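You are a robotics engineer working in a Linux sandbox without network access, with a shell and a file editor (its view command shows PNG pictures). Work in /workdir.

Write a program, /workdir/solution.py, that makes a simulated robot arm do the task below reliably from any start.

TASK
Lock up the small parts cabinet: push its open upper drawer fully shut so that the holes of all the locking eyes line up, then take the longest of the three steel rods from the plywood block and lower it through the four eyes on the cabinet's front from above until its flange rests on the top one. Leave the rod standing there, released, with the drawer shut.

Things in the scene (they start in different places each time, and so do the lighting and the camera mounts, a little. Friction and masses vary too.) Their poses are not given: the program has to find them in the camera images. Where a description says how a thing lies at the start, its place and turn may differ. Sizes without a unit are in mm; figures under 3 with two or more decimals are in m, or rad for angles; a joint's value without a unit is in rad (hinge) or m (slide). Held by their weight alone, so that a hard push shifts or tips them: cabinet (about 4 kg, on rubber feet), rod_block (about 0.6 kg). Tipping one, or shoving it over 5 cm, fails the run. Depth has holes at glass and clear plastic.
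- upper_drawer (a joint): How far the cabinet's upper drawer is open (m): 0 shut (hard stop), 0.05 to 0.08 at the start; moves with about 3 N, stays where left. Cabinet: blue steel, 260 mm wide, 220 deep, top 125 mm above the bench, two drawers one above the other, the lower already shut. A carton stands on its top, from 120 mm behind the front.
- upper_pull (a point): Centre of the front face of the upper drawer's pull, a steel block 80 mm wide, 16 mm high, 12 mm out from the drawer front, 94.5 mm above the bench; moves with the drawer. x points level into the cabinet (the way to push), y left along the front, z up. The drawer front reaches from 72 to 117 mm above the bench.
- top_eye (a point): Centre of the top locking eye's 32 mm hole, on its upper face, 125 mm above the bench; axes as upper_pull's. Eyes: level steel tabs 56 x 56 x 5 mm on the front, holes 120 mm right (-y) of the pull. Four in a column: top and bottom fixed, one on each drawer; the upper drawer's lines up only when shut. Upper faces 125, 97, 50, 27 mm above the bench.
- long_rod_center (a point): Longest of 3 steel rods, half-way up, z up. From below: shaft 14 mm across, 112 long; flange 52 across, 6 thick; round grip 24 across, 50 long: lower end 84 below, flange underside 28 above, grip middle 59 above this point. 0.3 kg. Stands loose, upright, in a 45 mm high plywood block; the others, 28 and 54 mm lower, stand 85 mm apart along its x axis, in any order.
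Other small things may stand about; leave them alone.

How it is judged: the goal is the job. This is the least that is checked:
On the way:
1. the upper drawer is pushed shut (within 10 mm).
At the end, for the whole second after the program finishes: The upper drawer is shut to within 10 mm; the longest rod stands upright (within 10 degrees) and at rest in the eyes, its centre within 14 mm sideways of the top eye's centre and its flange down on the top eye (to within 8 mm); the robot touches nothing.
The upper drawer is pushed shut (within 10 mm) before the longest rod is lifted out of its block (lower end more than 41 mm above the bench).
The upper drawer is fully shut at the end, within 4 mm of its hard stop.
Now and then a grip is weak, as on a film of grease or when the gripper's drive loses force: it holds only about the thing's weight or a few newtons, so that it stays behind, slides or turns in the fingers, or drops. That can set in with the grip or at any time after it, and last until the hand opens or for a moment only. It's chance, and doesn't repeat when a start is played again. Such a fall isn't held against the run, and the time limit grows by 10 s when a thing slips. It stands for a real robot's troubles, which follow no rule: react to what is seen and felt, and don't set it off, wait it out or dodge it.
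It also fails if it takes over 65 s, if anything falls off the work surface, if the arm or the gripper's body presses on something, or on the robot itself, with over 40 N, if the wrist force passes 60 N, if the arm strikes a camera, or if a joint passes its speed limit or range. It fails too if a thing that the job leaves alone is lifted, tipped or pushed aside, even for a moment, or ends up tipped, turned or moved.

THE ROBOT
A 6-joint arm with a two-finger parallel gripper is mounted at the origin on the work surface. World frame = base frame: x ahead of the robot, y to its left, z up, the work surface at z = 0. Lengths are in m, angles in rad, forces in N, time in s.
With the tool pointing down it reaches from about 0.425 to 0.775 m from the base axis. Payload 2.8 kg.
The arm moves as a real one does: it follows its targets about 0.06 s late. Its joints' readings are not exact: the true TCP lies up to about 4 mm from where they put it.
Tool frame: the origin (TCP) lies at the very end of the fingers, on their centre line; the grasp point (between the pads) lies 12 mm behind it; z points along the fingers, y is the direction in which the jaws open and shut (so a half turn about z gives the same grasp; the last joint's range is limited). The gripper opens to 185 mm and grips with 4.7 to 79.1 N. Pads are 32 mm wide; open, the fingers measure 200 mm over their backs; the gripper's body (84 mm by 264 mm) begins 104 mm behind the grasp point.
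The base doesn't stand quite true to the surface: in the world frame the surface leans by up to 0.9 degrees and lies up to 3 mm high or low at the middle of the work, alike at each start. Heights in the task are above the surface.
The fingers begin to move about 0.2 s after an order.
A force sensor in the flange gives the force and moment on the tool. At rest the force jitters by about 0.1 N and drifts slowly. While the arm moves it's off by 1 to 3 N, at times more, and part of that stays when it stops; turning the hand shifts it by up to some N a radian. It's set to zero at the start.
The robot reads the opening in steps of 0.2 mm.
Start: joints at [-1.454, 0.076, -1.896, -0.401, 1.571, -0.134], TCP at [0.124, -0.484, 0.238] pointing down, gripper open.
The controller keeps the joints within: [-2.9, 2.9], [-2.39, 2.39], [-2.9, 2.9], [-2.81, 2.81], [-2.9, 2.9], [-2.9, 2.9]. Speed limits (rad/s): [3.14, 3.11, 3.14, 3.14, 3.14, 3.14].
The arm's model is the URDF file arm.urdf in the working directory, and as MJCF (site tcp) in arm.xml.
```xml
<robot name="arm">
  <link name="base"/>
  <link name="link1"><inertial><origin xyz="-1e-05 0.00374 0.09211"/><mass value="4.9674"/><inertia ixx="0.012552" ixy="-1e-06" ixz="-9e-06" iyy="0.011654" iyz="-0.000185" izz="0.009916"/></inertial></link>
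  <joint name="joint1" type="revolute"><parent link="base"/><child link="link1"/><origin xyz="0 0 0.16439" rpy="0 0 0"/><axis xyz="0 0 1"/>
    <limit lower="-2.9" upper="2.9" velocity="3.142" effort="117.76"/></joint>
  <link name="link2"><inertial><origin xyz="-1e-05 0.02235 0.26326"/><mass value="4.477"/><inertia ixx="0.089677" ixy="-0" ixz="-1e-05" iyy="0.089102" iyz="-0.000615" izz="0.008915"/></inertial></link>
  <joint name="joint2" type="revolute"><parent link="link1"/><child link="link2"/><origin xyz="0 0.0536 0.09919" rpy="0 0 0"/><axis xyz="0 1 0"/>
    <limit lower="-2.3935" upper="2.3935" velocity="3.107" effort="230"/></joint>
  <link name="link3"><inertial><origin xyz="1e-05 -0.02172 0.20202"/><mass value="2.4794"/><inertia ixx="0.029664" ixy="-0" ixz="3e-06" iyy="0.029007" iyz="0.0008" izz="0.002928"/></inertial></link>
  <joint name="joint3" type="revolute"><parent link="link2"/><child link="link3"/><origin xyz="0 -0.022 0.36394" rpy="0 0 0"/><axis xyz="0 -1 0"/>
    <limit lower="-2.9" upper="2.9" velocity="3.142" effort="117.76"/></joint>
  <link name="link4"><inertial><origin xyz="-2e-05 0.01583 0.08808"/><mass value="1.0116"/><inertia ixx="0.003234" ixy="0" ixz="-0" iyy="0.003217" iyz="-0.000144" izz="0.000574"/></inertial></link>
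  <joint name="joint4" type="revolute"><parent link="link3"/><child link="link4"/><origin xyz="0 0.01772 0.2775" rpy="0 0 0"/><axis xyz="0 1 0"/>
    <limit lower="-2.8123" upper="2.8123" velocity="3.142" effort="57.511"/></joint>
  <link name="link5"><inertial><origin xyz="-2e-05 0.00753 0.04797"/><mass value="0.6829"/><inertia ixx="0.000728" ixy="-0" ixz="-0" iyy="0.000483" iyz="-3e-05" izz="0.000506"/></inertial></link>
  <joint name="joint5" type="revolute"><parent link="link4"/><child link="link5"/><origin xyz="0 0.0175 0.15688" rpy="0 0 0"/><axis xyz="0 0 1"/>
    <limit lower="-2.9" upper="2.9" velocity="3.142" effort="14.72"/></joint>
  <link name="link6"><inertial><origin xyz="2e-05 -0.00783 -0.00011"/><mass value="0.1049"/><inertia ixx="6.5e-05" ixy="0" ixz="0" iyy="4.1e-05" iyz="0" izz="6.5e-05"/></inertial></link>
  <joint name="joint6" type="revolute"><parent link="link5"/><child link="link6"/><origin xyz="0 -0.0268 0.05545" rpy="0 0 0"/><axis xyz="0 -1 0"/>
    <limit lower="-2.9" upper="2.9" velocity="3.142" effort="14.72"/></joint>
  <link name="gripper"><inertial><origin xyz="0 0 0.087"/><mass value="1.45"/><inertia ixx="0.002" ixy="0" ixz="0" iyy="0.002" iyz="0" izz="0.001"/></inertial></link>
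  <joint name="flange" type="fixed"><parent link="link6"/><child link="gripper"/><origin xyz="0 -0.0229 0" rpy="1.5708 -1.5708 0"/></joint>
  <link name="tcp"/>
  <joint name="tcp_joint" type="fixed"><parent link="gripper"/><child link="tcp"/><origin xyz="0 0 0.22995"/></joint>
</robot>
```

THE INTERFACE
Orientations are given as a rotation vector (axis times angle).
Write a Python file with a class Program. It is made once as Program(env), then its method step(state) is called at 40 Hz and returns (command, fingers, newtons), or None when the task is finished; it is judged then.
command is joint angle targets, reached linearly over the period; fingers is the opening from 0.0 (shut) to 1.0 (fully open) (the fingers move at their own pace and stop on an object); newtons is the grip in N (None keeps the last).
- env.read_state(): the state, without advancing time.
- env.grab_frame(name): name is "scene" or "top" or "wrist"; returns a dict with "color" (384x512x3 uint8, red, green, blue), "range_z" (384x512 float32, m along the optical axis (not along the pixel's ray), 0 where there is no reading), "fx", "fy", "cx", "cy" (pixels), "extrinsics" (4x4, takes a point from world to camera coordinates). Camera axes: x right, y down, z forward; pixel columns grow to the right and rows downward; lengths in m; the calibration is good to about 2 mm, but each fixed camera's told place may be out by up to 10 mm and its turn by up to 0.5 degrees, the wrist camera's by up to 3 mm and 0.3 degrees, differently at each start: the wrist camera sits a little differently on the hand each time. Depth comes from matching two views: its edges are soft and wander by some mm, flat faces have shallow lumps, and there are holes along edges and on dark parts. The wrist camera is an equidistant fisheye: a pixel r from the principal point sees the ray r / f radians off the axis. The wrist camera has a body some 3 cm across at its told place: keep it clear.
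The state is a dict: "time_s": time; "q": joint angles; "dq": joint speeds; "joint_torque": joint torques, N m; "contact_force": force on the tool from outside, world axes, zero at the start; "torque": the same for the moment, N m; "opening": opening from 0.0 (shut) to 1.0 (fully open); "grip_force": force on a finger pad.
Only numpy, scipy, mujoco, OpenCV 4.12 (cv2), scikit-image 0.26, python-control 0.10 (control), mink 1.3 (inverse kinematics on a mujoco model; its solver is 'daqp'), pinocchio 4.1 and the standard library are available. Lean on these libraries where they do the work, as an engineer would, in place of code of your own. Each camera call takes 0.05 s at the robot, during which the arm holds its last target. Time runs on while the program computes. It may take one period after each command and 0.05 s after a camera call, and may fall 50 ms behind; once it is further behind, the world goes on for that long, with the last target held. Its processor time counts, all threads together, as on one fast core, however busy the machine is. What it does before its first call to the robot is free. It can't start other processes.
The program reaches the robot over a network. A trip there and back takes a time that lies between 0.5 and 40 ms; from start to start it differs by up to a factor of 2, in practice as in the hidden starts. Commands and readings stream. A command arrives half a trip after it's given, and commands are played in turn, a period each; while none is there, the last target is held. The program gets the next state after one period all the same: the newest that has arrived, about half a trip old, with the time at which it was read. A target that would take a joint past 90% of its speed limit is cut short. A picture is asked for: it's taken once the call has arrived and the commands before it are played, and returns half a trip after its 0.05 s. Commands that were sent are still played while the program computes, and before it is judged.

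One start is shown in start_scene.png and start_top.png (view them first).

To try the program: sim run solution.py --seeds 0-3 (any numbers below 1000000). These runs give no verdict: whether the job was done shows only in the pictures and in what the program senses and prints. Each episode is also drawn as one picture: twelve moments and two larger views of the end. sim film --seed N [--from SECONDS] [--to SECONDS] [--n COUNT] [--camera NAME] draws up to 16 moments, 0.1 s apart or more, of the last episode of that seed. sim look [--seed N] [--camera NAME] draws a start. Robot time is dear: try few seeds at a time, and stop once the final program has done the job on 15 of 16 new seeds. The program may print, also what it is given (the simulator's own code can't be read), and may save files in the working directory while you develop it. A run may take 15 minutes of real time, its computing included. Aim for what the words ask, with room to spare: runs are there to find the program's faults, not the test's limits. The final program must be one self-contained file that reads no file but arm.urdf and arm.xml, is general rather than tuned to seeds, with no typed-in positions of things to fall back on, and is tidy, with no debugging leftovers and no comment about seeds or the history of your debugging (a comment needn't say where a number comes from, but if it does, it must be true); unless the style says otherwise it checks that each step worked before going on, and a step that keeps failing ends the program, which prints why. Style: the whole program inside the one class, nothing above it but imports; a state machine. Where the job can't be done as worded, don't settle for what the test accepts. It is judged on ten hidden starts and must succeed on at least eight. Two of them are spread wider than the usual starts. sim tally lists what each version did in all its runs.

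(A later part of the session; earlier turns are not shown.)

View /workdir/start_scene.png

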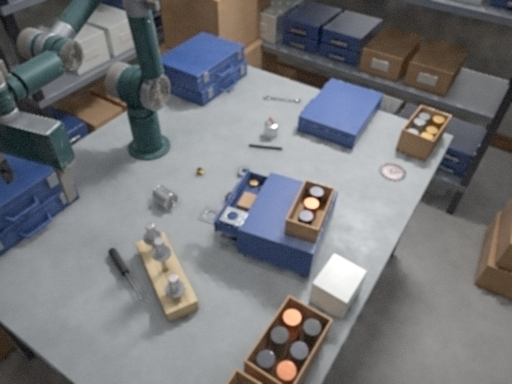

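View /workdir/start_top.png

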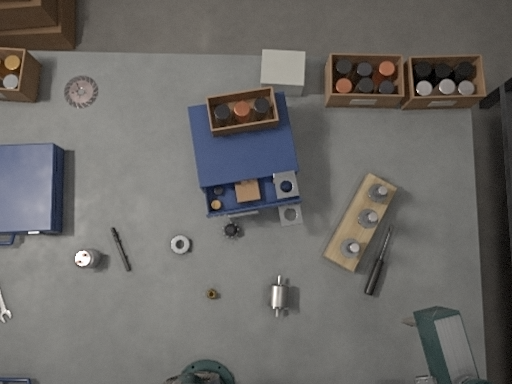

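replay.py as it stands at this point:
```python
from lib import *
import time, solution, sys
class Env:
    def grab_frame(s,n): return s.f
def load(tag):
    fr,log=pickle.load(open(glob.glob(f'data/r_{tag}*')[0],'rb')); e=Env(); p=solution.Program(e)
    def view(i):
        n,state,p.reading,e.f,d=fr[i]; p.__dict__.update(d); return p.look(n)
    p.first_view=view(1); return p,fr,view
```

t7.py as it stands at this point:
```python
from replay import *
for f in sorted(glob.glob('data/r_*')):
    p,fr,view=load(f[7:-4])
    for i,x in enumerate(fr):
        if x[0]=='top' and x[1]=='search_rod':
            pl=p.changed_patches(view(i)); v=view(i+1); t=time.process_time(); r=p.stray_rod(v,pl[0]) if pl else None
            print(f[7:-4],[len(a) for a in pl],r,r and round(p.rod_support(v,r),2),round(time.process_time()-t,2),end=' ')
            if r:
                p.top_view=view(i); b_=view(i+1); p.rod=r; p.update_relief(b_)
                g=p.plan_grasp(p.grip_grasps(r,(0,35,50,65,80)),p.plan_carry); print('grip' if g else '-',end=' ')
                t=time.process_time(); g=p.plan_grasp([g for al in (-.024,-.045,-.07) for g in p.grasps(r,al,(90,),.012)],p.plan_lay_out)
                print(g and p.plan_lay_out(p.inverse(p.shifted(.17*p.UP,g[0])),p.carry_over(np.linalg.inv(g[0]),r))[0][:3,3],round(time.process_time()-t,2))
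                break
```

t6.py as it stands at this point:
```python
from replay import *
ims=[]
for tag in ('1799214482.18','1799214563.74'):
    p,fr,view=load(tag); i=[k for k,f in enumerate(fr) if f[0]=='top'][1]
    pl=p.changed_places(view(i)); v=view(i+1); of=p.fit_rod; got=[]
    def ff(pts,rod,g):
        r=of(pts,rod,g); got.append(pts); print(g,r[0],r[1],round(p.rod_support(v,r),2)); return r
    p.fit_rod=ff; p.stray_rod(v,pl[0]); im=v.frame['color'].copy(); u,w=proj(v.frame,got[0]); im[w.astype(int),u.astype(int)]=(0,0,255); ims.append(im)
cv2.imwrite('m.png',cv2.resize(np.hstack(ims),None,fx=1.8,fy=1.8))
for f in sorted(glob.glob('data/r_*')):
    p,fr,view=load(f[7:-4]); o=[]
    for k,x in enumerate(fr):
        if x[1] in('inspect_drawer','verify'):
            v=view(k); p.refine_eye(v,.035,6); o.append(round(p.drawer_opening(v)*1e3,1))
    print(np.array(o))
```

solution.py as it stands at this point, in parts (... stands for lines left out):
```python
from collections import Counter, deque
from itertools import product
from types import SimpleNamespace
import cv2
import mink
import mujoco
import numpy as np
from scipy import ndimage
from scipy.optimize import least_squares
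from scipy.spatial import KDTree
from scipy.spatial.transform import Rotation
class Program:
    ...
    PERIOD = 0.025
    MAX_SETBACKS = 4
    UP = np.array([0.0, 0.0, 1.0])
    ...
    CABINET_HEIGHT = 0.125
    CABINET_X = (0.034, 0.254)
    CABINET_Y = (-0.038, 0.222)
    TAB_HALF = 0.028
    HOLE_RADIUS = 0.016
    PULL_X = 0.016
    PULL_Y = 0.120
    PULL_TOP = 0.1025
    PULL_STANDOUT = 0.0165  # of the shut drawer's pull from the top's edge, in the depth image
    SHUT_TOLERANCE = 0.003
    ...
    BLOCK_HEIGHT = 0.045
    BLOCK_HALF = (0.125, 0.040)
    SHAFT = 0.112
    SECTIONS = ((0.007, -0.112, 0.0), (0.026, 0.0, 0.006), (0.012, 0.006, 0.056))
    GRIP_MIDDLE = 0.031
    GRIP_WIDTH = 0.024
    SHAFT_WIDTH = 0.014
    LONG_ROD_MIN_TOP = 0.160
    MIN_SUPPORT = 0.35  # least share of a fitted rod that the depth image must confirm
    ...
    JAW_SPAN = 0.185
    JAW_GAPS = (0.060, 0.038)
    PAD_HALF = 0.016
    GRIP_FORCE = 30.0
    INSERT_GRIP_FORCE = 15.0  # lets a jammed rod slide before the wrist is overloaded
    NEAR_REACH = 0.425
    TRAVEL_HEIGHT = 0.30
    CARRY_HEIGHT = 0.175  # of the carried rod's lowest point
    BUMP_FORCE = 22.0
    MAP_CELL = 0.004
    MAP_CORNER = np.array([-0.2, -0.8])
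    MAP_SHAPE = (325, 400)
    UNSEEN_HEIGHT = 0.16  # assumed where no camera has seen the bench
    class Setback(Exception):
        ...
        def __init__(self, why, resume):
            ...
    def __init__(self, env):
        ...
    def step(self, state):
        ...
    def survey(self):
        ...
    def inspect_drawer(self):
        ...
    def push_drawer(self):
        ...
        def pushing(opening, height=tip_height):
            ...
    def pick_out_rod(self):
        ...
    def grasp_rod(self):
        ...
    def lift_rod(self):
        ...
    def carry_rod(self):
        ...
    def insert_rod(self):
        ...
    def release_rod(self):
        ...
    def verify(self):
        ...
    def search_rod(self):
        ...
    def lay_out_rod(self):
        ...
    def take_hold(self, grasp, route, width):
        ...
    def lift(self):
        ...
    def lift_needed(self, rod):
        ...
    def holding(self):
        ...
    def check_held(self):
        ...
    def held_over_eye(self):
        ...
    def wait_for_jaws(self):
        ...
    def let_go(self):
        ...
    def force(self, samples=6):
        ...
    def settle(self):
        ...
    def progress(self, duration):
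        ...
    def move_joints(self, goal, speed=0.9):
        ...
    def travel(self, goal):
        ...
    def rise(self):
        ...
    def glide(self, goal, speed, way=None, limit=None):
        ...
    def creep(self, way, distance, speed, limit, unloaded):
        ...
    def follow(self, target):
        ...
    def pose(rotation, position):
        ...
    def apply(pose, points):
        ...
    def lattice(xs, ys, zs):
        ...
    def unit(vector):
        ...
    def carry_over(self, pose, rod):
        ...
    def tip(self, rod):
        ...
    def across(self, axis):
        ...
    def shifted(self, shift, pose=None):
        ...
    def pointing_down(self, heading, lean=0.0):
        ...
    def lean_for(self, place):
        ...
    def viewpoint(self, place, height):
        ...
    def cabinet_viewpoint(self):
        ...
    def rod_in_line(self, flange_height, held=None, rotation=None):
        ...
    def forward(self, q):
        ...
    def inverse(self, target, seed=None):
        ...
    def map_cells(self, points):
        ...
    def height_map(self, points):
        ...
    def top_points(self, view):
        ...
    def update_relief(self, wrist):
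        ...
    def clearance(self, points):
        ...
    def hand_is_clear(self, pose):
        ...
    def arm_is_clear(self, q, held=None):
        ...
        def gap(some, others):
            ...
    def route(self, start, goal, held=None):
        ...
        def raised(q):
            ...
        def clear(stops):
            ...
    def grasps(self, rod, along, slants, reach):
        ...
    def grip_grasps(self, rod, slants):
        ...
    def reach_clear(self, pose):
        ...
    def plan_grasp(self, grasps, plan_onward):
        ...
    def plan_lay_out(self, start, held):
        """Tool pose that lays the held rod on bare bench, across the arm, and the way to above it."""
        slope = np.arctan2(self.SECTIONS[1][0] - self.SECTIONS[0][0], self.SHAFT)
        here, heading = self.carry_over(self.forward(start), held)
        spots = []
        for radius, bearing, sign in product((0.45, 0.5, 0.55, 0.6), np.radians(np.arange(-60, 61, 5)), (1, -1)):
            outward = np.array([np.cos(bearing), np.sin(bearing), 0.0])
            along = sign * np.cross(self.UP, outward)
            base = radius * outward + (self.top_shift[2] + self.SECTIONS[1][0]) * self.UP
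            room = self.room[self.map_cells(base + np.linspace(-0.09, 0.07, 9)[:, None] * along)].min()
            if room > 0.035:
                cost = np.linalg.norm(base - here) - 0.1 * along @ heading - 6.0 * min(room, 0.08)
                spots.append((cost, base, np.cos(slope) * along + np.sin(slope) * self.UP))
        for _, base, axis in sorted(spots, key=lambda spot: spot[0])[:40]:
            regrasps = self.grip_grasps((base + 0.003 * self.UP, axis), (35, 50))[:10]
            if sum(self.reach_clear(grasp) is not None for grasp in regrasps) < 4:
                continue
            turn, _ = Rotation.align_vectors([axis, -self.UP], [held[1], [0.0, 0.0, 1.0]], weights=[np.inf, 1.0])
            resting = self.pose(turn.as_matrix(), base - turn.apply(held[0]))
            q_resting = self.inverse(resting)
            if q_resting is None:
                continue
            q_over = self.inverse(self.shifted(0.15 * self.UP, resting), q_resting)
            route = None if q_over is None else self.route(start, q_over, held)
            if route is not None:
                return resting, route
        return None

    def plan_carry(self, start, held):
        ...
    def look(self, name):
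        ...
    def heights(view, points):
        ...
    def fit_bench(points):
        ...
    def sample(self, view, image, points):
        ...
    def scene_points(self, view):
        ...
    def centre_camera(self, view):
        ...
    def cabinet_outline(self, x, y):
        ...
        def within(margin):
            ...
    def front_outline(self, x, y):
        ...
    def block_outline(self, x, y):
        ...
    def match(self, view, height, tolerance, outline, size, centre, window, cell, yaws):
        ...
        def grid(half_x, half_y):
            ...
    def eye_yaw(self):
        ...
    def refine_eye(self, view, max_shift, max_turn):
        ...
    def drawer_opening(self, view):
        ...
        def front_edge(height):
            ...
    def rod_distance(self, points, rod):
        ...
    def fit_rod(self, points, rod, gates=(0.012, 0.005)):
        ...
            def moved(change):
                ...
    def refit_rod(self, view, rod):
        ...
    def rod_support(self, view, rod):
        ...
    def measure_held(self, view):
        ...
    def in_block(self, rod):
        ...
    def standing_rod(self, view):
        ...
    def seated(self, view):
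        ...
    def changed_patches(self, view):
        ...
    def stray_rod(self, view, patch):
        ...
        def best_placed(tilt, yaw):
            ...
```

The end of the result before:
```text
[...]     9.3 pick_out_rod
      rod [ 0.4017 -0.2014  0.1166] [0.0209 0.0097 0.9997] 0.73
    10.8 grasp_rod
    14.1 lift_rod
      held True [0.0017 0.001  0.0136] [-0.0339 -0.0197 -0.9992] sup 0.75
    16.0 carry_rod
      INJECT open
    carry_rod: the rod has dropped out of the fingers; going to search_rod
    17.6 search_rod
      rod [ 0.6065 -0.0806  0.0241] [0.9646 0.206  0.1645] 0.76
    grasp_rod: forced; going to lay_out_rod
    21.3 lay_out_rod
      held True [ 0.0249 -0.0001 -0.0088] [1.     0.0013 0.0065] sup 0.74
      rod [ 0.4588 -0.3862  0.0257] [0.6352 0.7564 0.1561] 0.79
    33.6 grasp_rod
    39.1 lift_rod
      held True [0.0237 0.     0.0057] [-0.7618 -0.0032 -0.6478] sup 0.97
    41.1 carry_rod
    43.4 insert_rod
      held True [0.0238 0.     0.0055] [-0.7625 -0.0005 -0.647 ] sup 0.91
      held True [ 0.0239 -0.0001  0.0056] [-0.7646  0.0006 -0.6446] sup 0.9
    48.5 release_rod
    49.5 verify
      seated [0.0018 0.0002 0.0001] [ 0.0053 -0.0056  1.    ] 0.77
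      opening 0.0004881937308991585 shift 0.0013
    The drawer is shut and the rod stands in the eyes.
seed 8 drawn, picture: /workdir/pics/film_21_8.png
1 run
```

```bash
cd /workdir; cat > t9.py <<'E'
from replay import *
rows=[]
for tag in('1799215020.37','1799215166.44','1799215091.05','1799214173'):
  p,fr,view=load(tag); r=[]
  for k,h in ((4,0),(len(fr)-1,0),(len(fr)-1,.006)):
    v=view(k); p.eye=fr[-1][4]['eye']; i,j=np.mgrid[:400,:400]; P=p.apply(p.eye,np.dstack([.05-i*.00025,.05-j*.00025,0*i+h]))
    f=dict(v.frame,extrinsics=np.linalg.inv(v.camera)); u,w=proj(f,P); c=cv2.remap(f['color'][...,::-1],u,w,cv2.INTER_CUBIC)
    cv2.circle(c,(200,200),64 if k==4 else 104,(0,0,255)); cv2.rectangle(c,(88,88),(312,312),(0,255,0)); r.append(c)
  rows.append(np.vstack(r))
cv2.imwrite('m.png',np.hstack(rows))
ims=[]
for tag in('1799214482.18','1799214810.62'):
  p,fr,view=load(tag); i=[k for k,f in enumerate(fr) if f[0]=='top'][1]
  pl=p.changed_patches(view(i)); p.top_view,v=view(i),view(i+1); p.rod=p.stray_rod(v,pl[0]); p.update_relief(v)
  ims.append(np.hstack([hm(p.relief[::-1,::-1],-.01,.1),hm(p.room[::-1,::-1],0,.12)]))
cv2.imwrite('m2.png',cv2.resize(np.vstack(ims),None,fx=2,fy=2))
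E
python t9.py
```

View /workdir/m.png

View /workdir/m2.png

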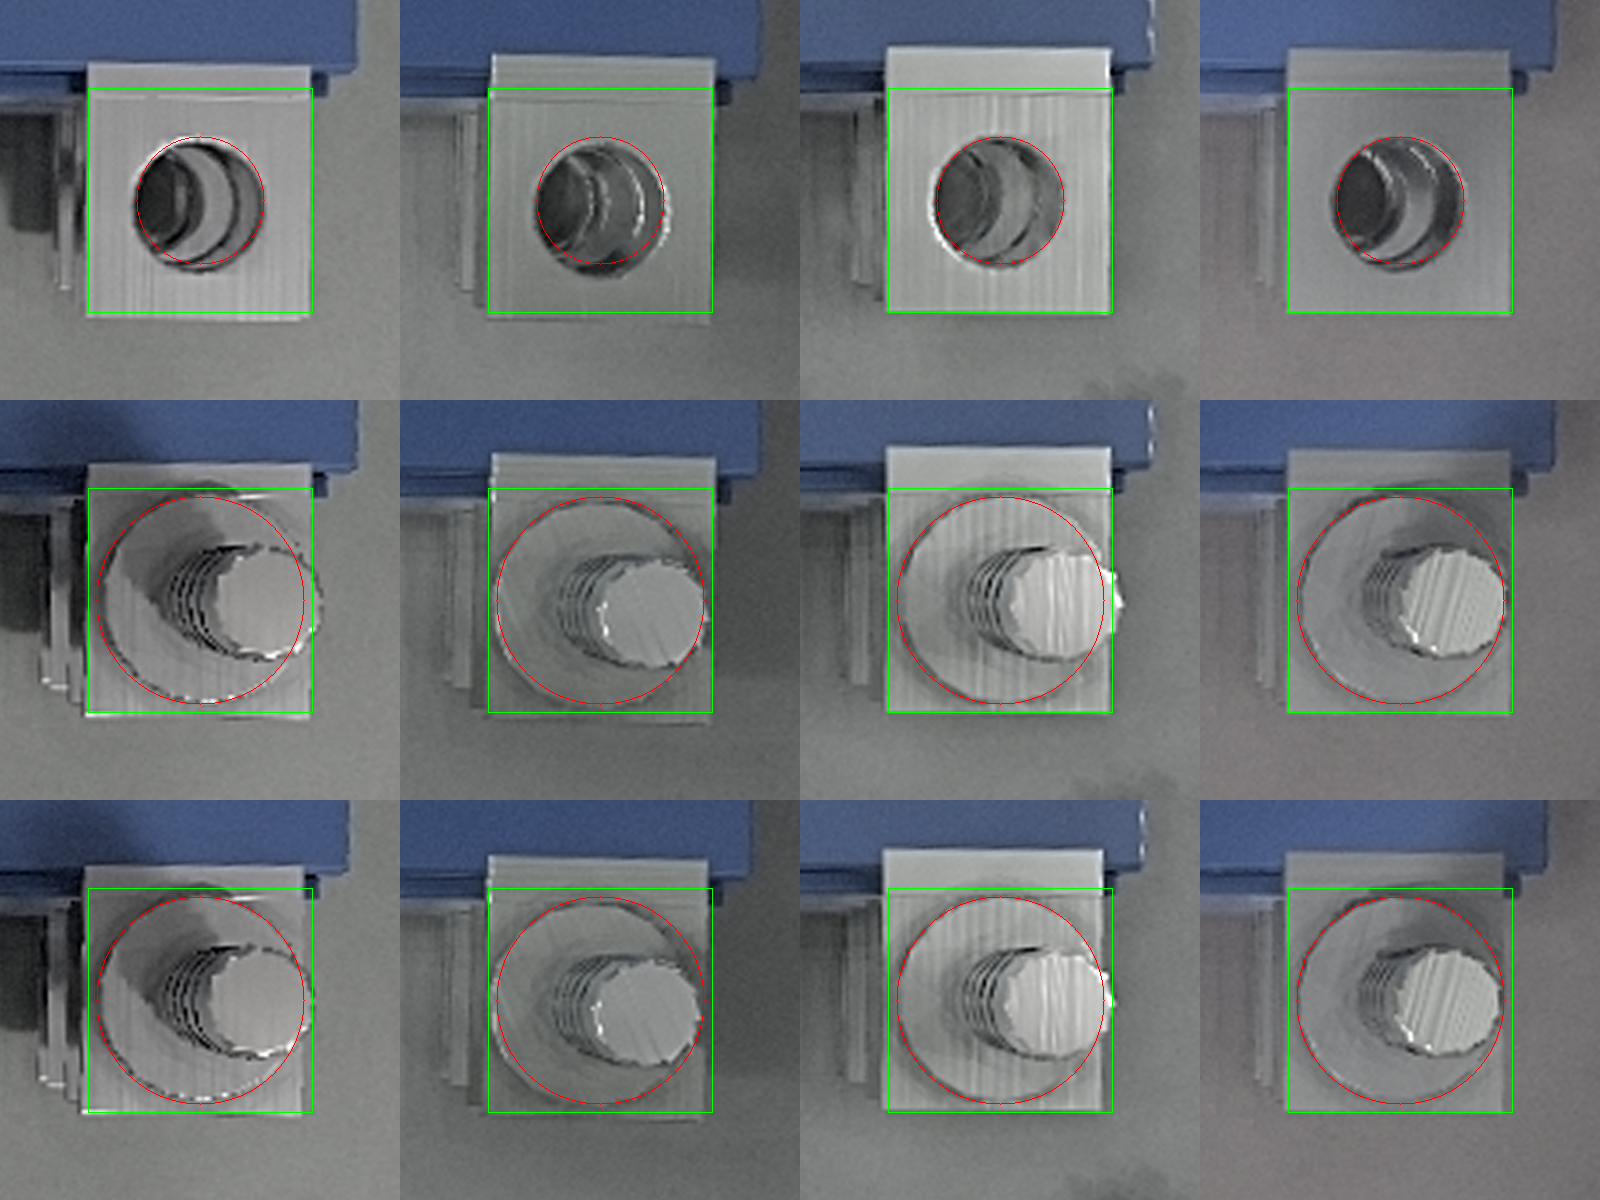

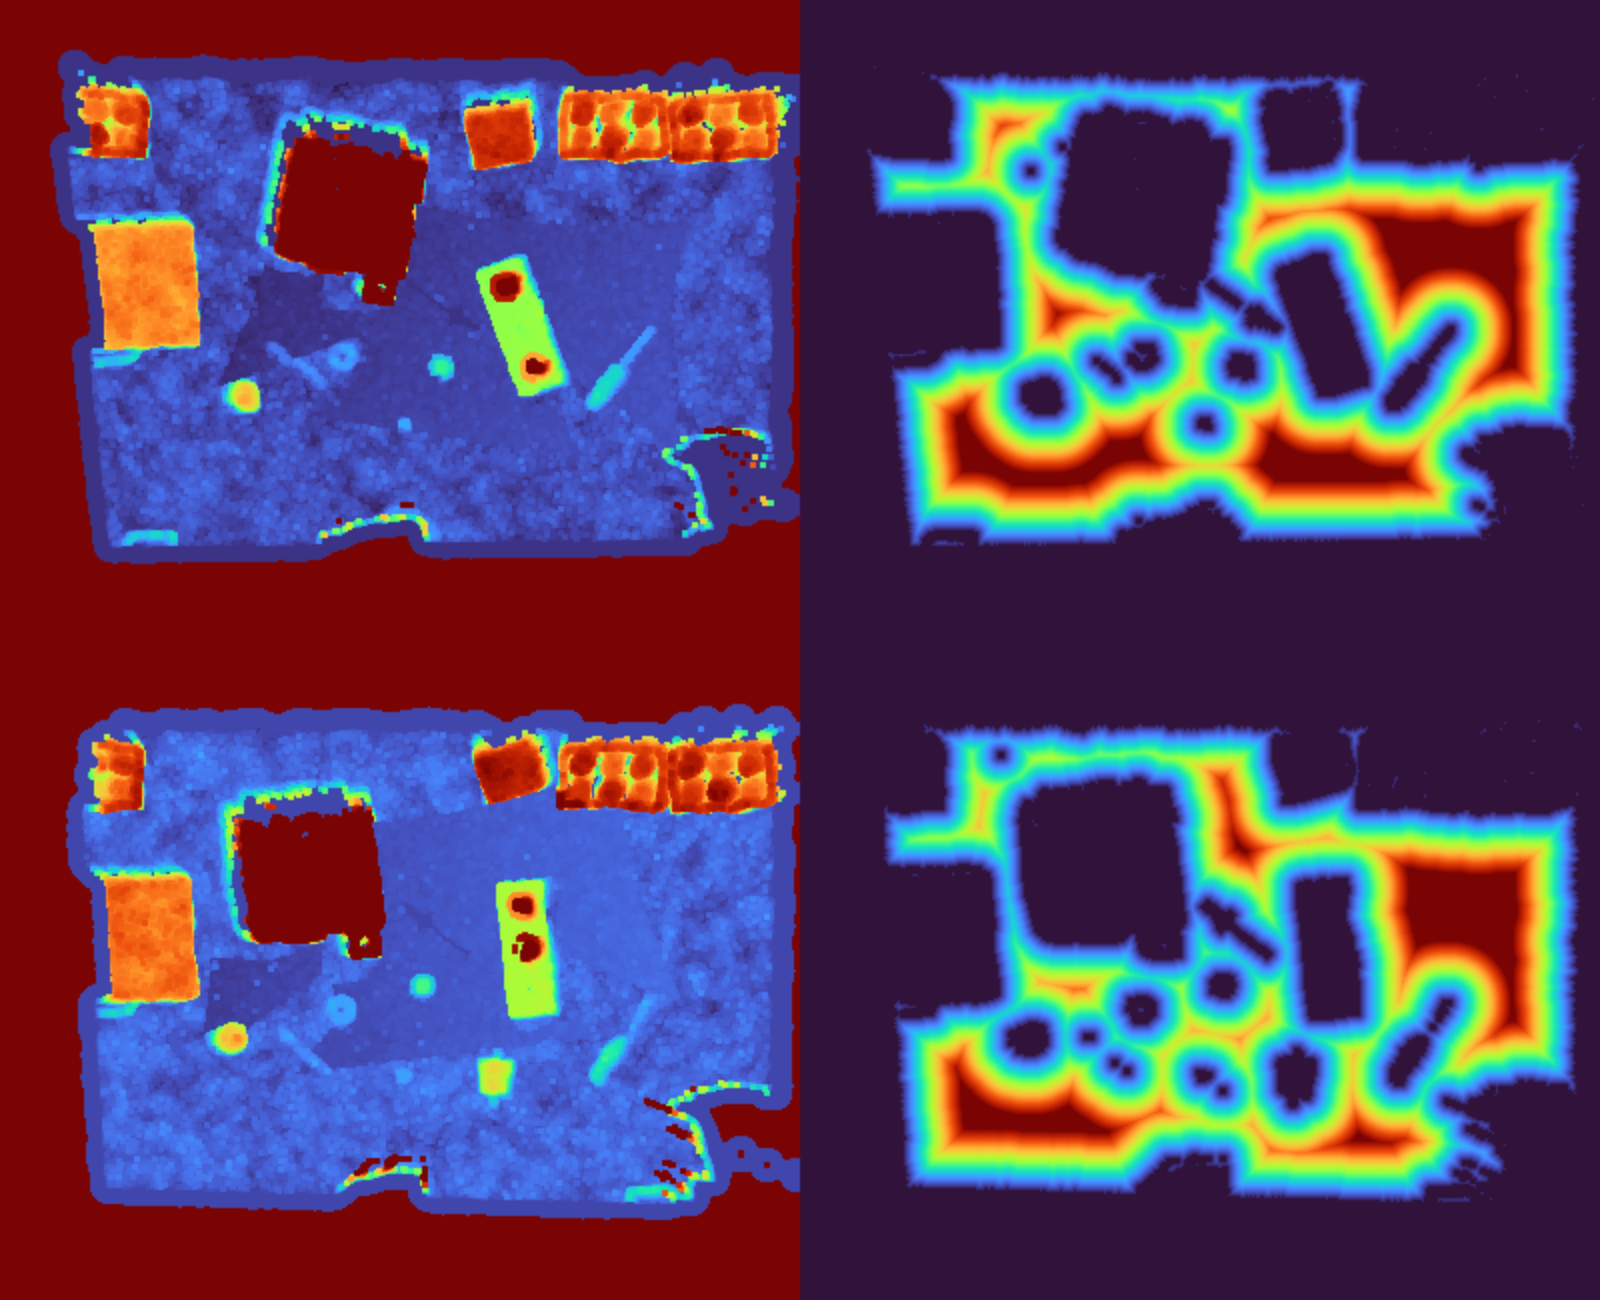

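```bash
cd /workdir; python - <<'E'
s=open('solution.py').read()
def rep(a,b):
    global s
    assert s.count(a)==1,(s.count(a),a); s=s.replace(a,b)
rep('''        for radius, bearing, sign in product((0.45, 0.5, 0.55, 0.6), np.radians(np.arange(-60, 61, 5)), (1, -1)):
            outward = np.array([np.cos(bearing), np.sin(bearing), 0.0])
            along = sign * np.cross(self.UP, outward)
''','''        for radius, bearing, turn in product(np.arange(0.42, 0.73, 0.05), np.radians(np.arange(-60, 61, 6)),
                                             np.radians((45, 90, 135, -45, -90, -135))):
            outward = np.array([np.cos(bearing), np.sin(bearing), 0.0])
            along = np.array([np.cos(bearing + turn), np.sin(bearing + turn), 0.0])
''')
rep("spot[0])[:40]","spot[0])[:80]")
rep("on bare bench, across the arm, and the way","on bare bench, fit to grasp again, and the way")
rep('''            turn, _ = Rotation.align_vectors([axis, -self.UP], [held[1], [0.0, 0.0, 1.0]], weights=[np.inf, 1.0])
            resting = self.pose(turn.as_matrix(), base - turn.apply(held[0]))
''','''            hand, _ = Rotation.align_vectors([axis, -self.UP], [held[1], [0.0, 0.0, 1.0]], weights=[np.inf, 1.0])
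            resting = self.pose(hand.as_matrix(), base - hand.apply(held[0]))
''')
open('solution.py','w').write(s)
E
export OMP_NUM_THREADS=1 OPENBLAS_NUM_THREADS=1; python t7.py | sed 's/(array.*)) //'; sed -n 1,520p solution.py
```

```text
1799214252.36 [391] 0.76 0.61 grip None 0.03
1799214252.37 [503] 0.61 0.71 - [ 0.5956 -0.4051  0.0088] 0.99
1799214252.45 [236] 0.43 0.84 grip None 0.01
1799214482.18 [317] 0.8 0.67 - [ 0.6347 -0.3407  0.0088] 0.18
1799214563.23 [378] 0.83 0.7 grip [ 0.5195 -0.0322  0.0097] 0.2
1799214563.26 [347] 0.7 0.67 grip None 0.03
1799214563.74 [356] 0.75 0.7 grip None 0.03
1799214810.50 [352] 0.78 0.68 grip [ 0.5154 -0.3158  0.012 ] 0.57
1799214810.58 [329] 0.76 0.61 - [ 0.4085 -0.1992  0.0099] 0.69
1799214810.62 [359] 0.7 0.72 grip [ 0.5201 -0.4984  0.0121] 0.34
1799215020.37 [] None None 0.0 1799215091.05 [] None None 0.0 1799215166.44 [203] 0.8 0.82 - None 0.04
1799215225.96 [385, 54] 0.76 0.64 grip [ 0.5587 -0.3408  0.012 ] 0.28
from collections import Counter, deque
from itertools import product
from types import SimpleNamespace

import cv2
import mink
import mujoco
import numpy as np
from scipy import ndimage
from scipy.optimize import least_squares
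from scipy.spatial import KDTree
from scipy.spatial.transform import Rotation


class Program:
    """Shuts the cabinet's upper drawer and locks it with the longest rod.

    A state machine. Each state is a generator that yields once per control period and returns
    the next state's name, or raises Setback when its check fails.

        survey -> inspect_drawer -> push_drawer -> inspect_drawer -> pick_out_rod -> grasp_rod
        -> lift_rod -> carry_rod -> insert_rod -> release_rod -> verify

    A rod that slips away is found again by search_rod, which leads back to grasp_rod. If its grip
    cannot be reached where it lies, lay_out_rod first moves it to a free place.

    Poses are 4x4 matrices. The eye's frame is at the top eye's hole, x into the cabinet, z up.
    A rod is (base, axis): the centre of its flange's underside and the direction of its grip.
    """

    PERIOD = 0.025
    MAX_SETBACKS = 4
    UP = np.array([0.0, 0.0, 1.0])

    # Cabinet; x and y are in the eye's frame.
    CABINET_HEIGHT = 0.125
    CABINET_X = (0.034, 0.254)
    CABINET_Y = (-0.038, 0.222)
    TAB_HALF = 0.028
    HOLE_RADIUS = 0.016
    PULL_X = 0.016
    PULL_Y = 0.120
    PULL_TOP = 0.1025
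    PULL_STANDOUT = 0.0165  # of the shut drawer's pull from the top's edge, in the depth image
    SHUT_TOLERANCE = 0.003

    # Block and rod; a section of the rod is (radius, from, to) along its axis.
    BLOCK_HEIGHT = 0.045
    BLOCK_HALF = (0.125, 0.040)
    SHAFT = 0.112
    SECTIONS = ((0.007, -0.112, 0.0), (0.026, 0.0, 0.006), (0.012, 0.006, 0.056))
    GRIP_MIDDLE = 0.031
    GRIP_WIDTH = 0.024
    SHAFT_WIDTH = 0.014
    LONG_ROD_MIN_TOP = 0.160
    MIN_SUPPORT = 0.35  # least share of a fitted rod that the depth image must confirm

    # Robot.
    JAW_SPAN = 0.185
    JAW_GAPS = (0.060, 0.038)
    PAD_HALF = 0.016
    GRIP_FORCE = 30.0
    INSERT_GRIP_FORCE = 15.0  # lets a jammed rod slide before the wrist is overloaded
    NEAR_REACH = 0.425
    TRAVEL_HEIGHT = 0.30
    CARRY_HEIGHT = 0.175  # of the carried rod's lowest point
    BUMP_FORCE = 22.0
    MAP_CELL = 0.004
    MAP_CORNER = np.array([-0.2, -0.8])
    MAP_SHAPE = (325, 400)
    UNSEEN_HEIGHT = 0.16  # assumed where no camera has seen the bench

    class Setback(Exception):
        """A step did not work: why, and the state to go on from."""

        def __init__(self, why, resume):
            super().__init__(why)
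            self.resume = resume

    # ------------------------------------------------------------------ state machine

    def __init__(self, env):
        cv2.setNumThreads(1)
        self.env = env
        self.model = mujoco.MjModel.from_xml_path("arm.xml")
        self.arm = mink.Configuration(self.model)
        self.tcp_task = mink.FrameTask("tcp", "site", position_cost=1.0, orientation_cost=0.3,
                                       lm_damping=0.05)
        self.limits = [mink.ConfigurationLimit(self.model)]
        self.body_points = np.vstack([
            self.lattice(np.linspace(-0.047, 0.047, 5), np.linspace(-0.137, 0.137, 15),
                         np.linspace(-0.23, -0.113, 6)),
            self.lattice((0.06, 0.1), (-0.025, 0.025), (-0.235, -0.185))])  # gripper, wrist camera
        self.finger_points = {
            gap: self.lattice((-0.017, 0.0, 0.017), np.outer((-1, 1), (0.012, gap / 2, gap / 2 + 0.01)).ravel(),
                              np.linspace(-0.11, 0.0, 12))
            for gap in self.JAW_GAPS}

        self.reading = None
        self.forces = deque(maxlen=20)
        self.q = self.q_start = None
        self.jaws = self.JAW_SPAN
        self.newtons = self.GRIP_FORCE
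        self.jaw_gap = self.JAW_GAPS[0]  # opening around the rod, before and after gripping
        self.held_width = self.GRIP_WIDTH
        self.mount = None                # wrist camera in the tool frame, as told
        self.mount_shift = 0.0           # its sideways correction
        self.first_view = None           # top camera, before anything moved
        self.top_view = None             # top camera, latest
        self.top_shift = np.zeros(3)     # top camera's error, from the wrist camera
        self.relief = None               # height map of the obstacles
        self.room = None                 # map of the distance to anything but bare bench
        self.eye = self.block = None
        self.opening = None
        self.stop_felt = False
        self.rod = None                  # in the world, when last seen free
        self.held = None                 # in the tool frame, while gripped

        self.setbacks = Counter()
        self.state = "survey"
        self.activity = self.survey()

    def step(self, state):
        self.reading = state
        self.forces.append(np.array(state["contact_force"]))
        if self.q is None:
            self.q = self.q_start = np.array(state["q"])
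        while True:
            try:
                next(self.activity)
                return self.q, self.jaws / self.JAW_SPAN, self.newtons
            except StopIteration as finished:
                following = finished.value
            except self.Setback as setback:
                self.setbacks[self.state] += 1
                if setback.resume is None or self.setbacks[self.state] >= self.MAX_SETBACKS:
                    print(f"Giving up in {self.state}: {setback}")
                    return None
                print(f"{self.state}: {setback}; going to {setback.resume}")
                following = setback.resume
            if following == "done":
                print("The drawer is shut and the rod stands in the eyes.")
                return None
            self.state = following
            self.activity = getattr(self, following)()

    # ------------------------------------------------------------------ states

    def survey(self):
        """Find the cabinet and the block, roughly, with the top camera."""
        yield
        self.mount = (np.linalg.inv(self.forward(self.reading["q"]))
                      @ np.linalg.inv(self.env.grab_frame("wrist")["extrinsics"]))
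        view = self.look("top")
        centre, window = (0.35, 0.0), (0.55, 0.8)
        self.eye, cabinet_score = self.match(view, self.CABINET_HEIGHT, 0.012, self.cabinet_outline,
                                             0.36, centre, window, 0.006, np.arange(-180, 180, 4))
        self.block, block_score = self.match(view, self.BLOCK_HEIGHT, 0.012, self.block_outline,
                                             0.17, centre, window, 0.006, np.arange(-90, 90, 4))
        if cabinet_score < 0.45 or block_score < 0.35:
            raise self.Setback("cannot make out the cabinet and the block", "survey")
        self.eye, _ = self.match(view, self.CABINET_HEIGHT, 0.012, self.cabinet_outline, 0.36, self.eye[:2, 3],
                                 (0.016, 0.016), 0.002, self.eye_yaw() + np.arange(-4, 5))
        self.first_view = self.top_view = view
        self.jaws = 0.0
        yield from self.rise()
        return "inspect_drawer"

    def inspect_drawer(self):
        """Measure the top eye's place and the drawer's opening with the wrist camera."""
        yield from self.travel(self.cabinet_viewpoint())
        if self.mount_shift == 0.0:
            self.centre_camera(self.look("wrist"))
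        view = self.look("wrist")
        rough = self.eye
        if not self.refine_eye(view, 0.035, 6.0):
            raise self.Setback("the top eye is not where the top camera put it", "inspect_drawer")
        if not self.top_shift.any():
            self.top_shift = self.eye[:3, 3] - rough[:3, 3]
            self.top_shift[2] = self.eye[2, 3] - self.CABINET_HEIGHT
            self.block[:2, 3] += self.top_shift[:2]
        self.opening = self.drawer_opening(view)
        if self.opening is None:
            raise self.Setback("cannot see the drawer's pull", "inspect_drawer")
        if not self.stop_felt:
            return "push_drawer"
        if self.opening > self.SHUT_TOLERANCE:
            raise self.Setback(f"the drawer is still {self.opening * 1e3:.0f} mm open", "push_drawer")
        return "pick_out_rod"

    def push_drawer(self):
        """Push the pull with the side of the shut fingers until the hard stop is felt."""
        inward, gap, tip_height = self.eye[:3, 0], 0.015, 0.084
        start = self.apply(self.eye, [-self.opening - gap, self.PULL_Y, 0.0])
        lean = self.lean_for(start)
        turn = self.pointing_down(inward, lean)
        lead = self.PAD_HALF / np.cos(lean) + (self.PULL_TOP - tip_height) * np.tan(lean)

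        def pushing(opening, height=tip_height):
            place = [self.PULL_X - opening - lead, self.PULL_Y, height - self.CABINET_HEIGHT]
            return self.pose(turn, self.apply(self.eye, place))

        yield from self.glide(pushing(self.opening + gap, 0.14), 0.2)
        if (yield from self.glide(pushing(self.opening + gap), 0.08, -self.UP, 10.0)):
            yield from self.rise()
            raise self.Setback("something is in the way in front of the drawer", "inspect_drawer")
        yield from self.settle()
        unloaded = self.force()
        yield from self.glide(pushing(0.006), 0.04, inward, 14.0)
        self.stop_felt = yield from self.creep(inward, 0.015, 0.006, 10.0, unloaded)
        yield from self.glide(self.shifted(-0.012 * inward), 0.06)
        yield from self.glide(pushing(0.04, 0.15), 0.15)
        if not self.stop_felt:
            raise self.Setback("did not feel the drawer's hard stop", "inspect_drawer")
        return "inspect_drawer"

    def pick_out_rod(self):
        """Look at the block from above and measure the tallest rod in it."""
        self.jaws = self.JAW_SPAN
        yield from self.travel(self.viewpoint(self.block[:3, 3], 0.25))
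        view = self.look("wrist")
        rod = self.standing_rod(view)
        if rod is None:
            raise self.Setback("cannot see the longest rod in the block", "search_rod")
        self.rod = rod
        self.update_relief(view)
        return "grasp_rod"

    def grasp_rod(self):
        """Close the fingers on the rod's grip, in a way that allows inserting it."""
        plan = self.plan_grasp(self.grip_grasps(self.rod, (0, 35, 50, 65, 80)), self.plan_carry)
        if plan is None:
            raise self.Setback("no clear way to the rod's grip", "lay_out_rod")
        yield from self.take_hold(*plan, self.GRIP_WIDTH)
        return "lift_rod"

    def lift_rod(self):
        yield from self.lift()
        return "carry_rod"

    def carry_rod(self):
        """Bring the rod upright over the top eye."""
        route = self.plan_carry(self.q, self.held)
        if route is None:
            raise self.Setback("no clear way to the eyes with the rod held like this", None)
        for q in route:
            yield from self.move_joints(q, 0.6)
        self.check_held()
        return "insert_rod"

    def insert_rod(self):
        """Line the rod up by sight, then lower it by feel until the flange lands."""
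        down = -self.eye[:3, 2]
        for _ in range(3):
            yield from self.settle()
            self.check_held()
            view = self.look("wrist")
            if not self.measure_held(view):
                raise self.Setback("cannot make out the rod in the hand", "insert_rod")
            self.refine_eye(view, 0.012, 1.0)
            rod = self.held_over_eye()
            tip = self.tip(rod)
            if max(np.hypot(*tip[:2]), np.hypot(*rod[0][:2])) < 0.003 and tip[2] < 0.025:
                break
            yield from self.glide(self.rod_in_line(self.SHAFT + 0.012), 0.07)
        self.newtons = self.INSERT_GRIP_FORCE
        yield from self.settle()
        unloaded = self.force()
        if (yield from self.glide(self.rod_in_line(0.005), 0.04, down, 8.0)):
            yield from self.glide(self.shifted(-0.004 * down), 0.03)
            yield from self.settle()
            self.measure_held(self.look("wrist"))
            height = self.held_over_eye()[0][2]
            if height > 0.015:
                yield from self.glide(self.shifted((height - self.SHAFT - 0.02) * down), 0.08)
                raise self.Setback("the rod caught on an eye", "insert_rod")
        yield from self.creep(down, self.held_over_eye()[0][2] + 0.003, 0.006, 4.0, unloaded)
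        return "release_rod"

    def release_rod(self):
        yield from self.let_go()
        return "verify"

    def verify(self):
        """Check by sight that the rod is seated and the drawer is shut."""
        yield from self.rise()
        self.jaws = self.JAW_SPAN
        yield from self.travel(self.cabinet_viewpoint())
        view = self.look("wrist")
        self.refine_eye(view, 0.015, 2.0)
        if not self.seated(view):
            raise self.Setback("the rod is not seated in the eyes", "search_rod")
        self.opening = self.drawer_opening(view)
        if self.opening is None:
            raise self.Setback("cannot see the drawer's pull", "verify")
        if self.opening > self.SHUT_TOLERANCE:
            self.jaws = 0.0
            yield from self.wait_for_jaws()
            raise self.Setback("the drawer has come open", "push_drawer")
        return "done"

    def search_rod(self):
        """Find a lost rod: see from the top what has changed, then look there closely."""
        self.held = None
        yield from self.rise()
        self.jaws = self.JAW_SPAN
        aside = self.forward(self.q_start)
        aside[2, 3] = self.TRAVEL_HEIGHT
        yield from self.travel(aside)
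        self.top_view = self.look("top")
        for patch in self.changed_patches(self.top_view) + [self.block[None, :3, 3]]:
            viewpoint = self.viewpoint(patch.mean(axis=0), 0.27)
            if self.inverse(viewpoint) is None:
                continue
            yield from self.travel(viewpoint)
            view = self.look("wrist")
            if self.seated(view):
                return "verify"
            rod = self.standing_rod(view) or self.stray_rod(view, patch)
            if rod is not None:
                self.rod = rod
                self.update_relief(view)
                return "grasp_rod"
        raise self.Setback("cannot find the rod", "search_rod")

    def lay_out_rod(self):
        """Take an awkwardly placed rod by its shaft and lay it on bare bench."""
        grasps = [grasp for along in (-0.024, -0.045, -0.07) for grasp in self.grasps(self.rod, along, (90,), 0.012)]
        plan = self.plan_grasp(grasps, self.plan_lay_out)
        if plan is None:
            raise self.Setback("no clear way to the rod's shaft either", "search_rod")
        yield from self.take_hold(*plan, self.SHAFT_WIDTH)
        yield from self.lift()
        plan = self.plan_lay_out(self.q, self.held)
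        if plan is None:
            raise self.Setback("no free place to lay the rod", None)
        resting, route = plan
        for q in route:
            yield from self.move_joints(q, 0.8)
        yield from self.glide(self.shifted(0.008 * self.UP, resting), 0.12, -self.UP, 10.0)
        yield from self.settle()
        yield from self.creep(-self.UP, 0.012, 0.012, 2.5, self.force())
        laid = self.carry_over(resting, self.held)
        yield from self.let_go()
        yield from self.rise()
        self.jaws = self.JAW_SPAN
        yield from self.travel(self.viewpoint(laid[0], 0.27))
        view = self.look("wrist")
        rod = self.refit_rod(view, laid)
        if rod is None:
            raise self.Setback("the rod is not where it was laid", "search_rod")
        self.rod = rod
        self.update_relief(view)
        return "grasp_rod"

    # ------------------------------------------------------------------ hand

    def take_hold(self, grasp, route, width):
        """Go to a grasp, correct it by a last look, and close on a part `width` across."""
        self.jaws, self.newtons, self.held_width = self.jaw_gap, self.GRIP_FORCE, width
        for q in route:
            yield from self.move_joints(q)
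        yield from self.wait_for_jaws()
        yield from self.settle()
        rod = self.refit_rod(self.look("wrist"), self.rod)
        if rod is None or np.linalg.norm(rod[0] - self.rod[0]) > 0.012:
            raise self.Setback("the rod has moved", "search_rod")
        along = (grasp[:3, 3] - self.rod[0]) @ self.rod[1]
        shift = rod[0] - self.rod[0] + along * (rod[1] - self.rod[1])
        self.rod, grasp = rod, self.shifted(shift, grasp)
        yield from self.glide(self.shifted(shift), 0.05)
        if (yield from self.glide(grasp, 0.05, grasp[:3, 2], 9.0)):
            yield from self.glide(self.shifted(-0.06 * grasp[:3, 2]), 0.1)
            raise self.Setback("the fingers met something on the way to the rod", "search_rod")
        self.jaws = 0.0
        yield from self.wait_for_jaws()
        if not self.holding():
            yield from self.let_go()
            raise self.Setback("the fingers did not close on the rod", "search_rod")
        self.held = self.carry_over(np.linalg.inv(grasp), self.rod)

    def lift(self):
        """Lift a little, check that the rod came along, then lift it clear."""
        way = self.rod[1] if self.rod[1][2] > 0.8 else self.UP
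        gripped_at, expected = self.forward(self.q), self.held
        snagged = yield from self.glide(self.shifted(0.02 * way), 0.04, way, 15.0)
        yield from self.settle()
        seen = self.measure_held(self.look("wrist"))
        slid = np.linalg.norm(self.held[0] - expected[0]) if seen else 0.02
        if snagged or slid > 0.007:
            if not snagged:
                yield from self.glide(self.shifted(min(slid, 0.02) * way, gripped_at), 0.02, -way, 6.0)
            yield from self.let_go()
            raise self.Setback("the rod did not come up with the hand",
                               "pick_out_rod" if self.in_block(self.rod) else "search_rod")
        if 0.8 < way[2] < 0.995:
            yield from self.glide(self.shifted(0.03 * way), 0.08)
        rod = self.carry_over(self.forward(self.q), self.held)
        yield from self.glide(self.shifted(self.lift_needed(rod) * self.UP), 0.13)

    def lift_needed(self, rod):
        lowest = min(self.tip(rod)[2], rod[0][2] - 0.03)
        return max(self.eye[2, 3] - self.CABINET_HEIGHT + self.CARRY_HEIGHT - lowest, 0.0)

    def holding(self):
        return abs(self.reading["opening"] * self.JAW_SPAN - self.held_width) < 0.004

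    def check_held(self):
        """Stop at once if a rod that should be in the fingers is not."""
        if self.held is not None and not self.holding():
            self.q = np.array(self.reading["q"])
            raise self.Setback("the rod has dropped out of the fingers", "search_rod")

    def held_over_eye(self):
        return self.carry_over(np.linalg.inv(self.eye) @ self.forward(self.q), self.held)

    def wait_for_jaws(self):
        """Wait until the fingers have reached their target or have stopped on something."""
        openings = deque(maxlen=14)
        for _ in range(80):
            openings.append(self.reading["opening"] * self.JAW_SPAN)
            stalled = len(openings) == openings.maxlen and np.ptp(list(openings)[-5:]) < 0.0005
            if stalled or abs(openings[-1] - self.jaws) < 0.003:
                return
            yield

    def let_go(self):
        self.jaws, self.held = self.jaw_gap, None
        yield from self.wait_for_jaws()
        yield from self.glide(self.shifted(-0.065 * self.forward(self.q)[:3, 2]), 0.12)

    def force(self, samples=6):
        return np.mean(list(self.forces)[-samples:], axis=0)

    # ------------------------------------------------------------------ motion

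    def settle(self):
        for _ in range(8):
            yield

    def progress(self, duration):
        """Minimum-jerk fractions of a move, one for each period."""
        t = np.linspace(0.0, 1.0, int(np.ceil(duration / self.PERIOD)) + 1)[1:]
        return t ** 3 * (10 - 15 * t + 6 * t ** 2)

    def move_joints(self, goal, speed=0.9):
        """Move through free space, at a mean joint speed of at most `speed`."""
        start = self.q
        distance = np.linalg.norm(self.forward(goal)[:3, 3] - self.forward(start)[:3, 3])
        duration = max(np.abs(goal - start).max() / speed, np.sqrt(distance * 3.0) / speed)
        for fraction in self.progress(duration):
            if np.linalg.norm(self.force(2) - self.forces[0]) > self.BUMP_FORCE:
                self.q = np.array(self.reading["q"])
                yield from self.settle()
                raise self.Setback("the hand ran into something", None)
            self.q = start + fraction * (goal - start)
            yield

    def travel(self, goal):
        q = self.inverse(goal)
        if q is None:
            raise self.Setback("the place to go to is out of reach", None)
        yield from self.move_joints(q)
        yield from self.settle()

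    def rise(self):
        climb = self.TRAVEL_HEIGHT - self.forward(self.q)[2, 3]
        if climb > 0.0:
            yield from self.glide(self.shifted(climb * self.UP), 0.2)

    def glide(self, goal, speed, way=None, limit=None):
        """Move in a straight line; stop and return True if resisted along `way` by `limit`."""
        start, unloaded = self.forward(self.q), self.force()
        shift = goal[:3, 3] - start[:3, 3]
        turn = Rotation.from_matrix(goal[:3, :3] @ start[:3, :3].T).as_rotvec()
        length = np.linalg.norm(shift)
        duration = max(length / speed, np.sqrt(length * 3.0), np.linalg.norm(turn) / 0.5, 0.1)
        for fraction in self.progress(duration):
            load = self.force(2) - unloaded
            if way is not None and (-load @ way > limit or np.linalg.norm(load) > self.BUMP_FORCE):
                self.q = np.array(self.reading["q"])
                return True
            rotation = Rotation.from_rotvec(fraction * turn).as_matrix() @ start[:3, :3]
            self.follow(self.pose(rotation, start[:3, 3] + fraction * shift))
            yield
        return False

    def creep(self, way, distance, speed, limit, unloaded):
        """Feel forward at a steady speed; return whether the resistance reached `limit`."""
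        start = self.forward(self.q)
        for travelled in np.arange(0.0, distance, speed * self.PERIOD):
            if (unloaded - self.force(2)) @ way > limit:
                return True
            self.follow(self.shifted(travelled * way, start))
            yield
        return False

    def follow(self, target):
        self.check_held()
        q = self.inverse(target, self.q)
        if q is None or np.abs(q - self.q).max() > 2.5 * self.PERIOD:
            raise self.Setback("the arm cannot follow the path", None)
        self.q = q

    # ------------------------------------------------------------------ geometry

    @staticmethod
    def pose(rotation, position):
        pose = np.eye(4)
        pose[:3, :3], pose[:3, 3] = rotation, position
        return pose

    @staticmethod
    def apply(pose, points):
        return np.asarray(points) @ pose[:3, :3].T + pose[:3, 3]

    @staticmethod
    def lattice(xs, ys, zs):
        return np.array(list(product(xs, ys, zs)))
```

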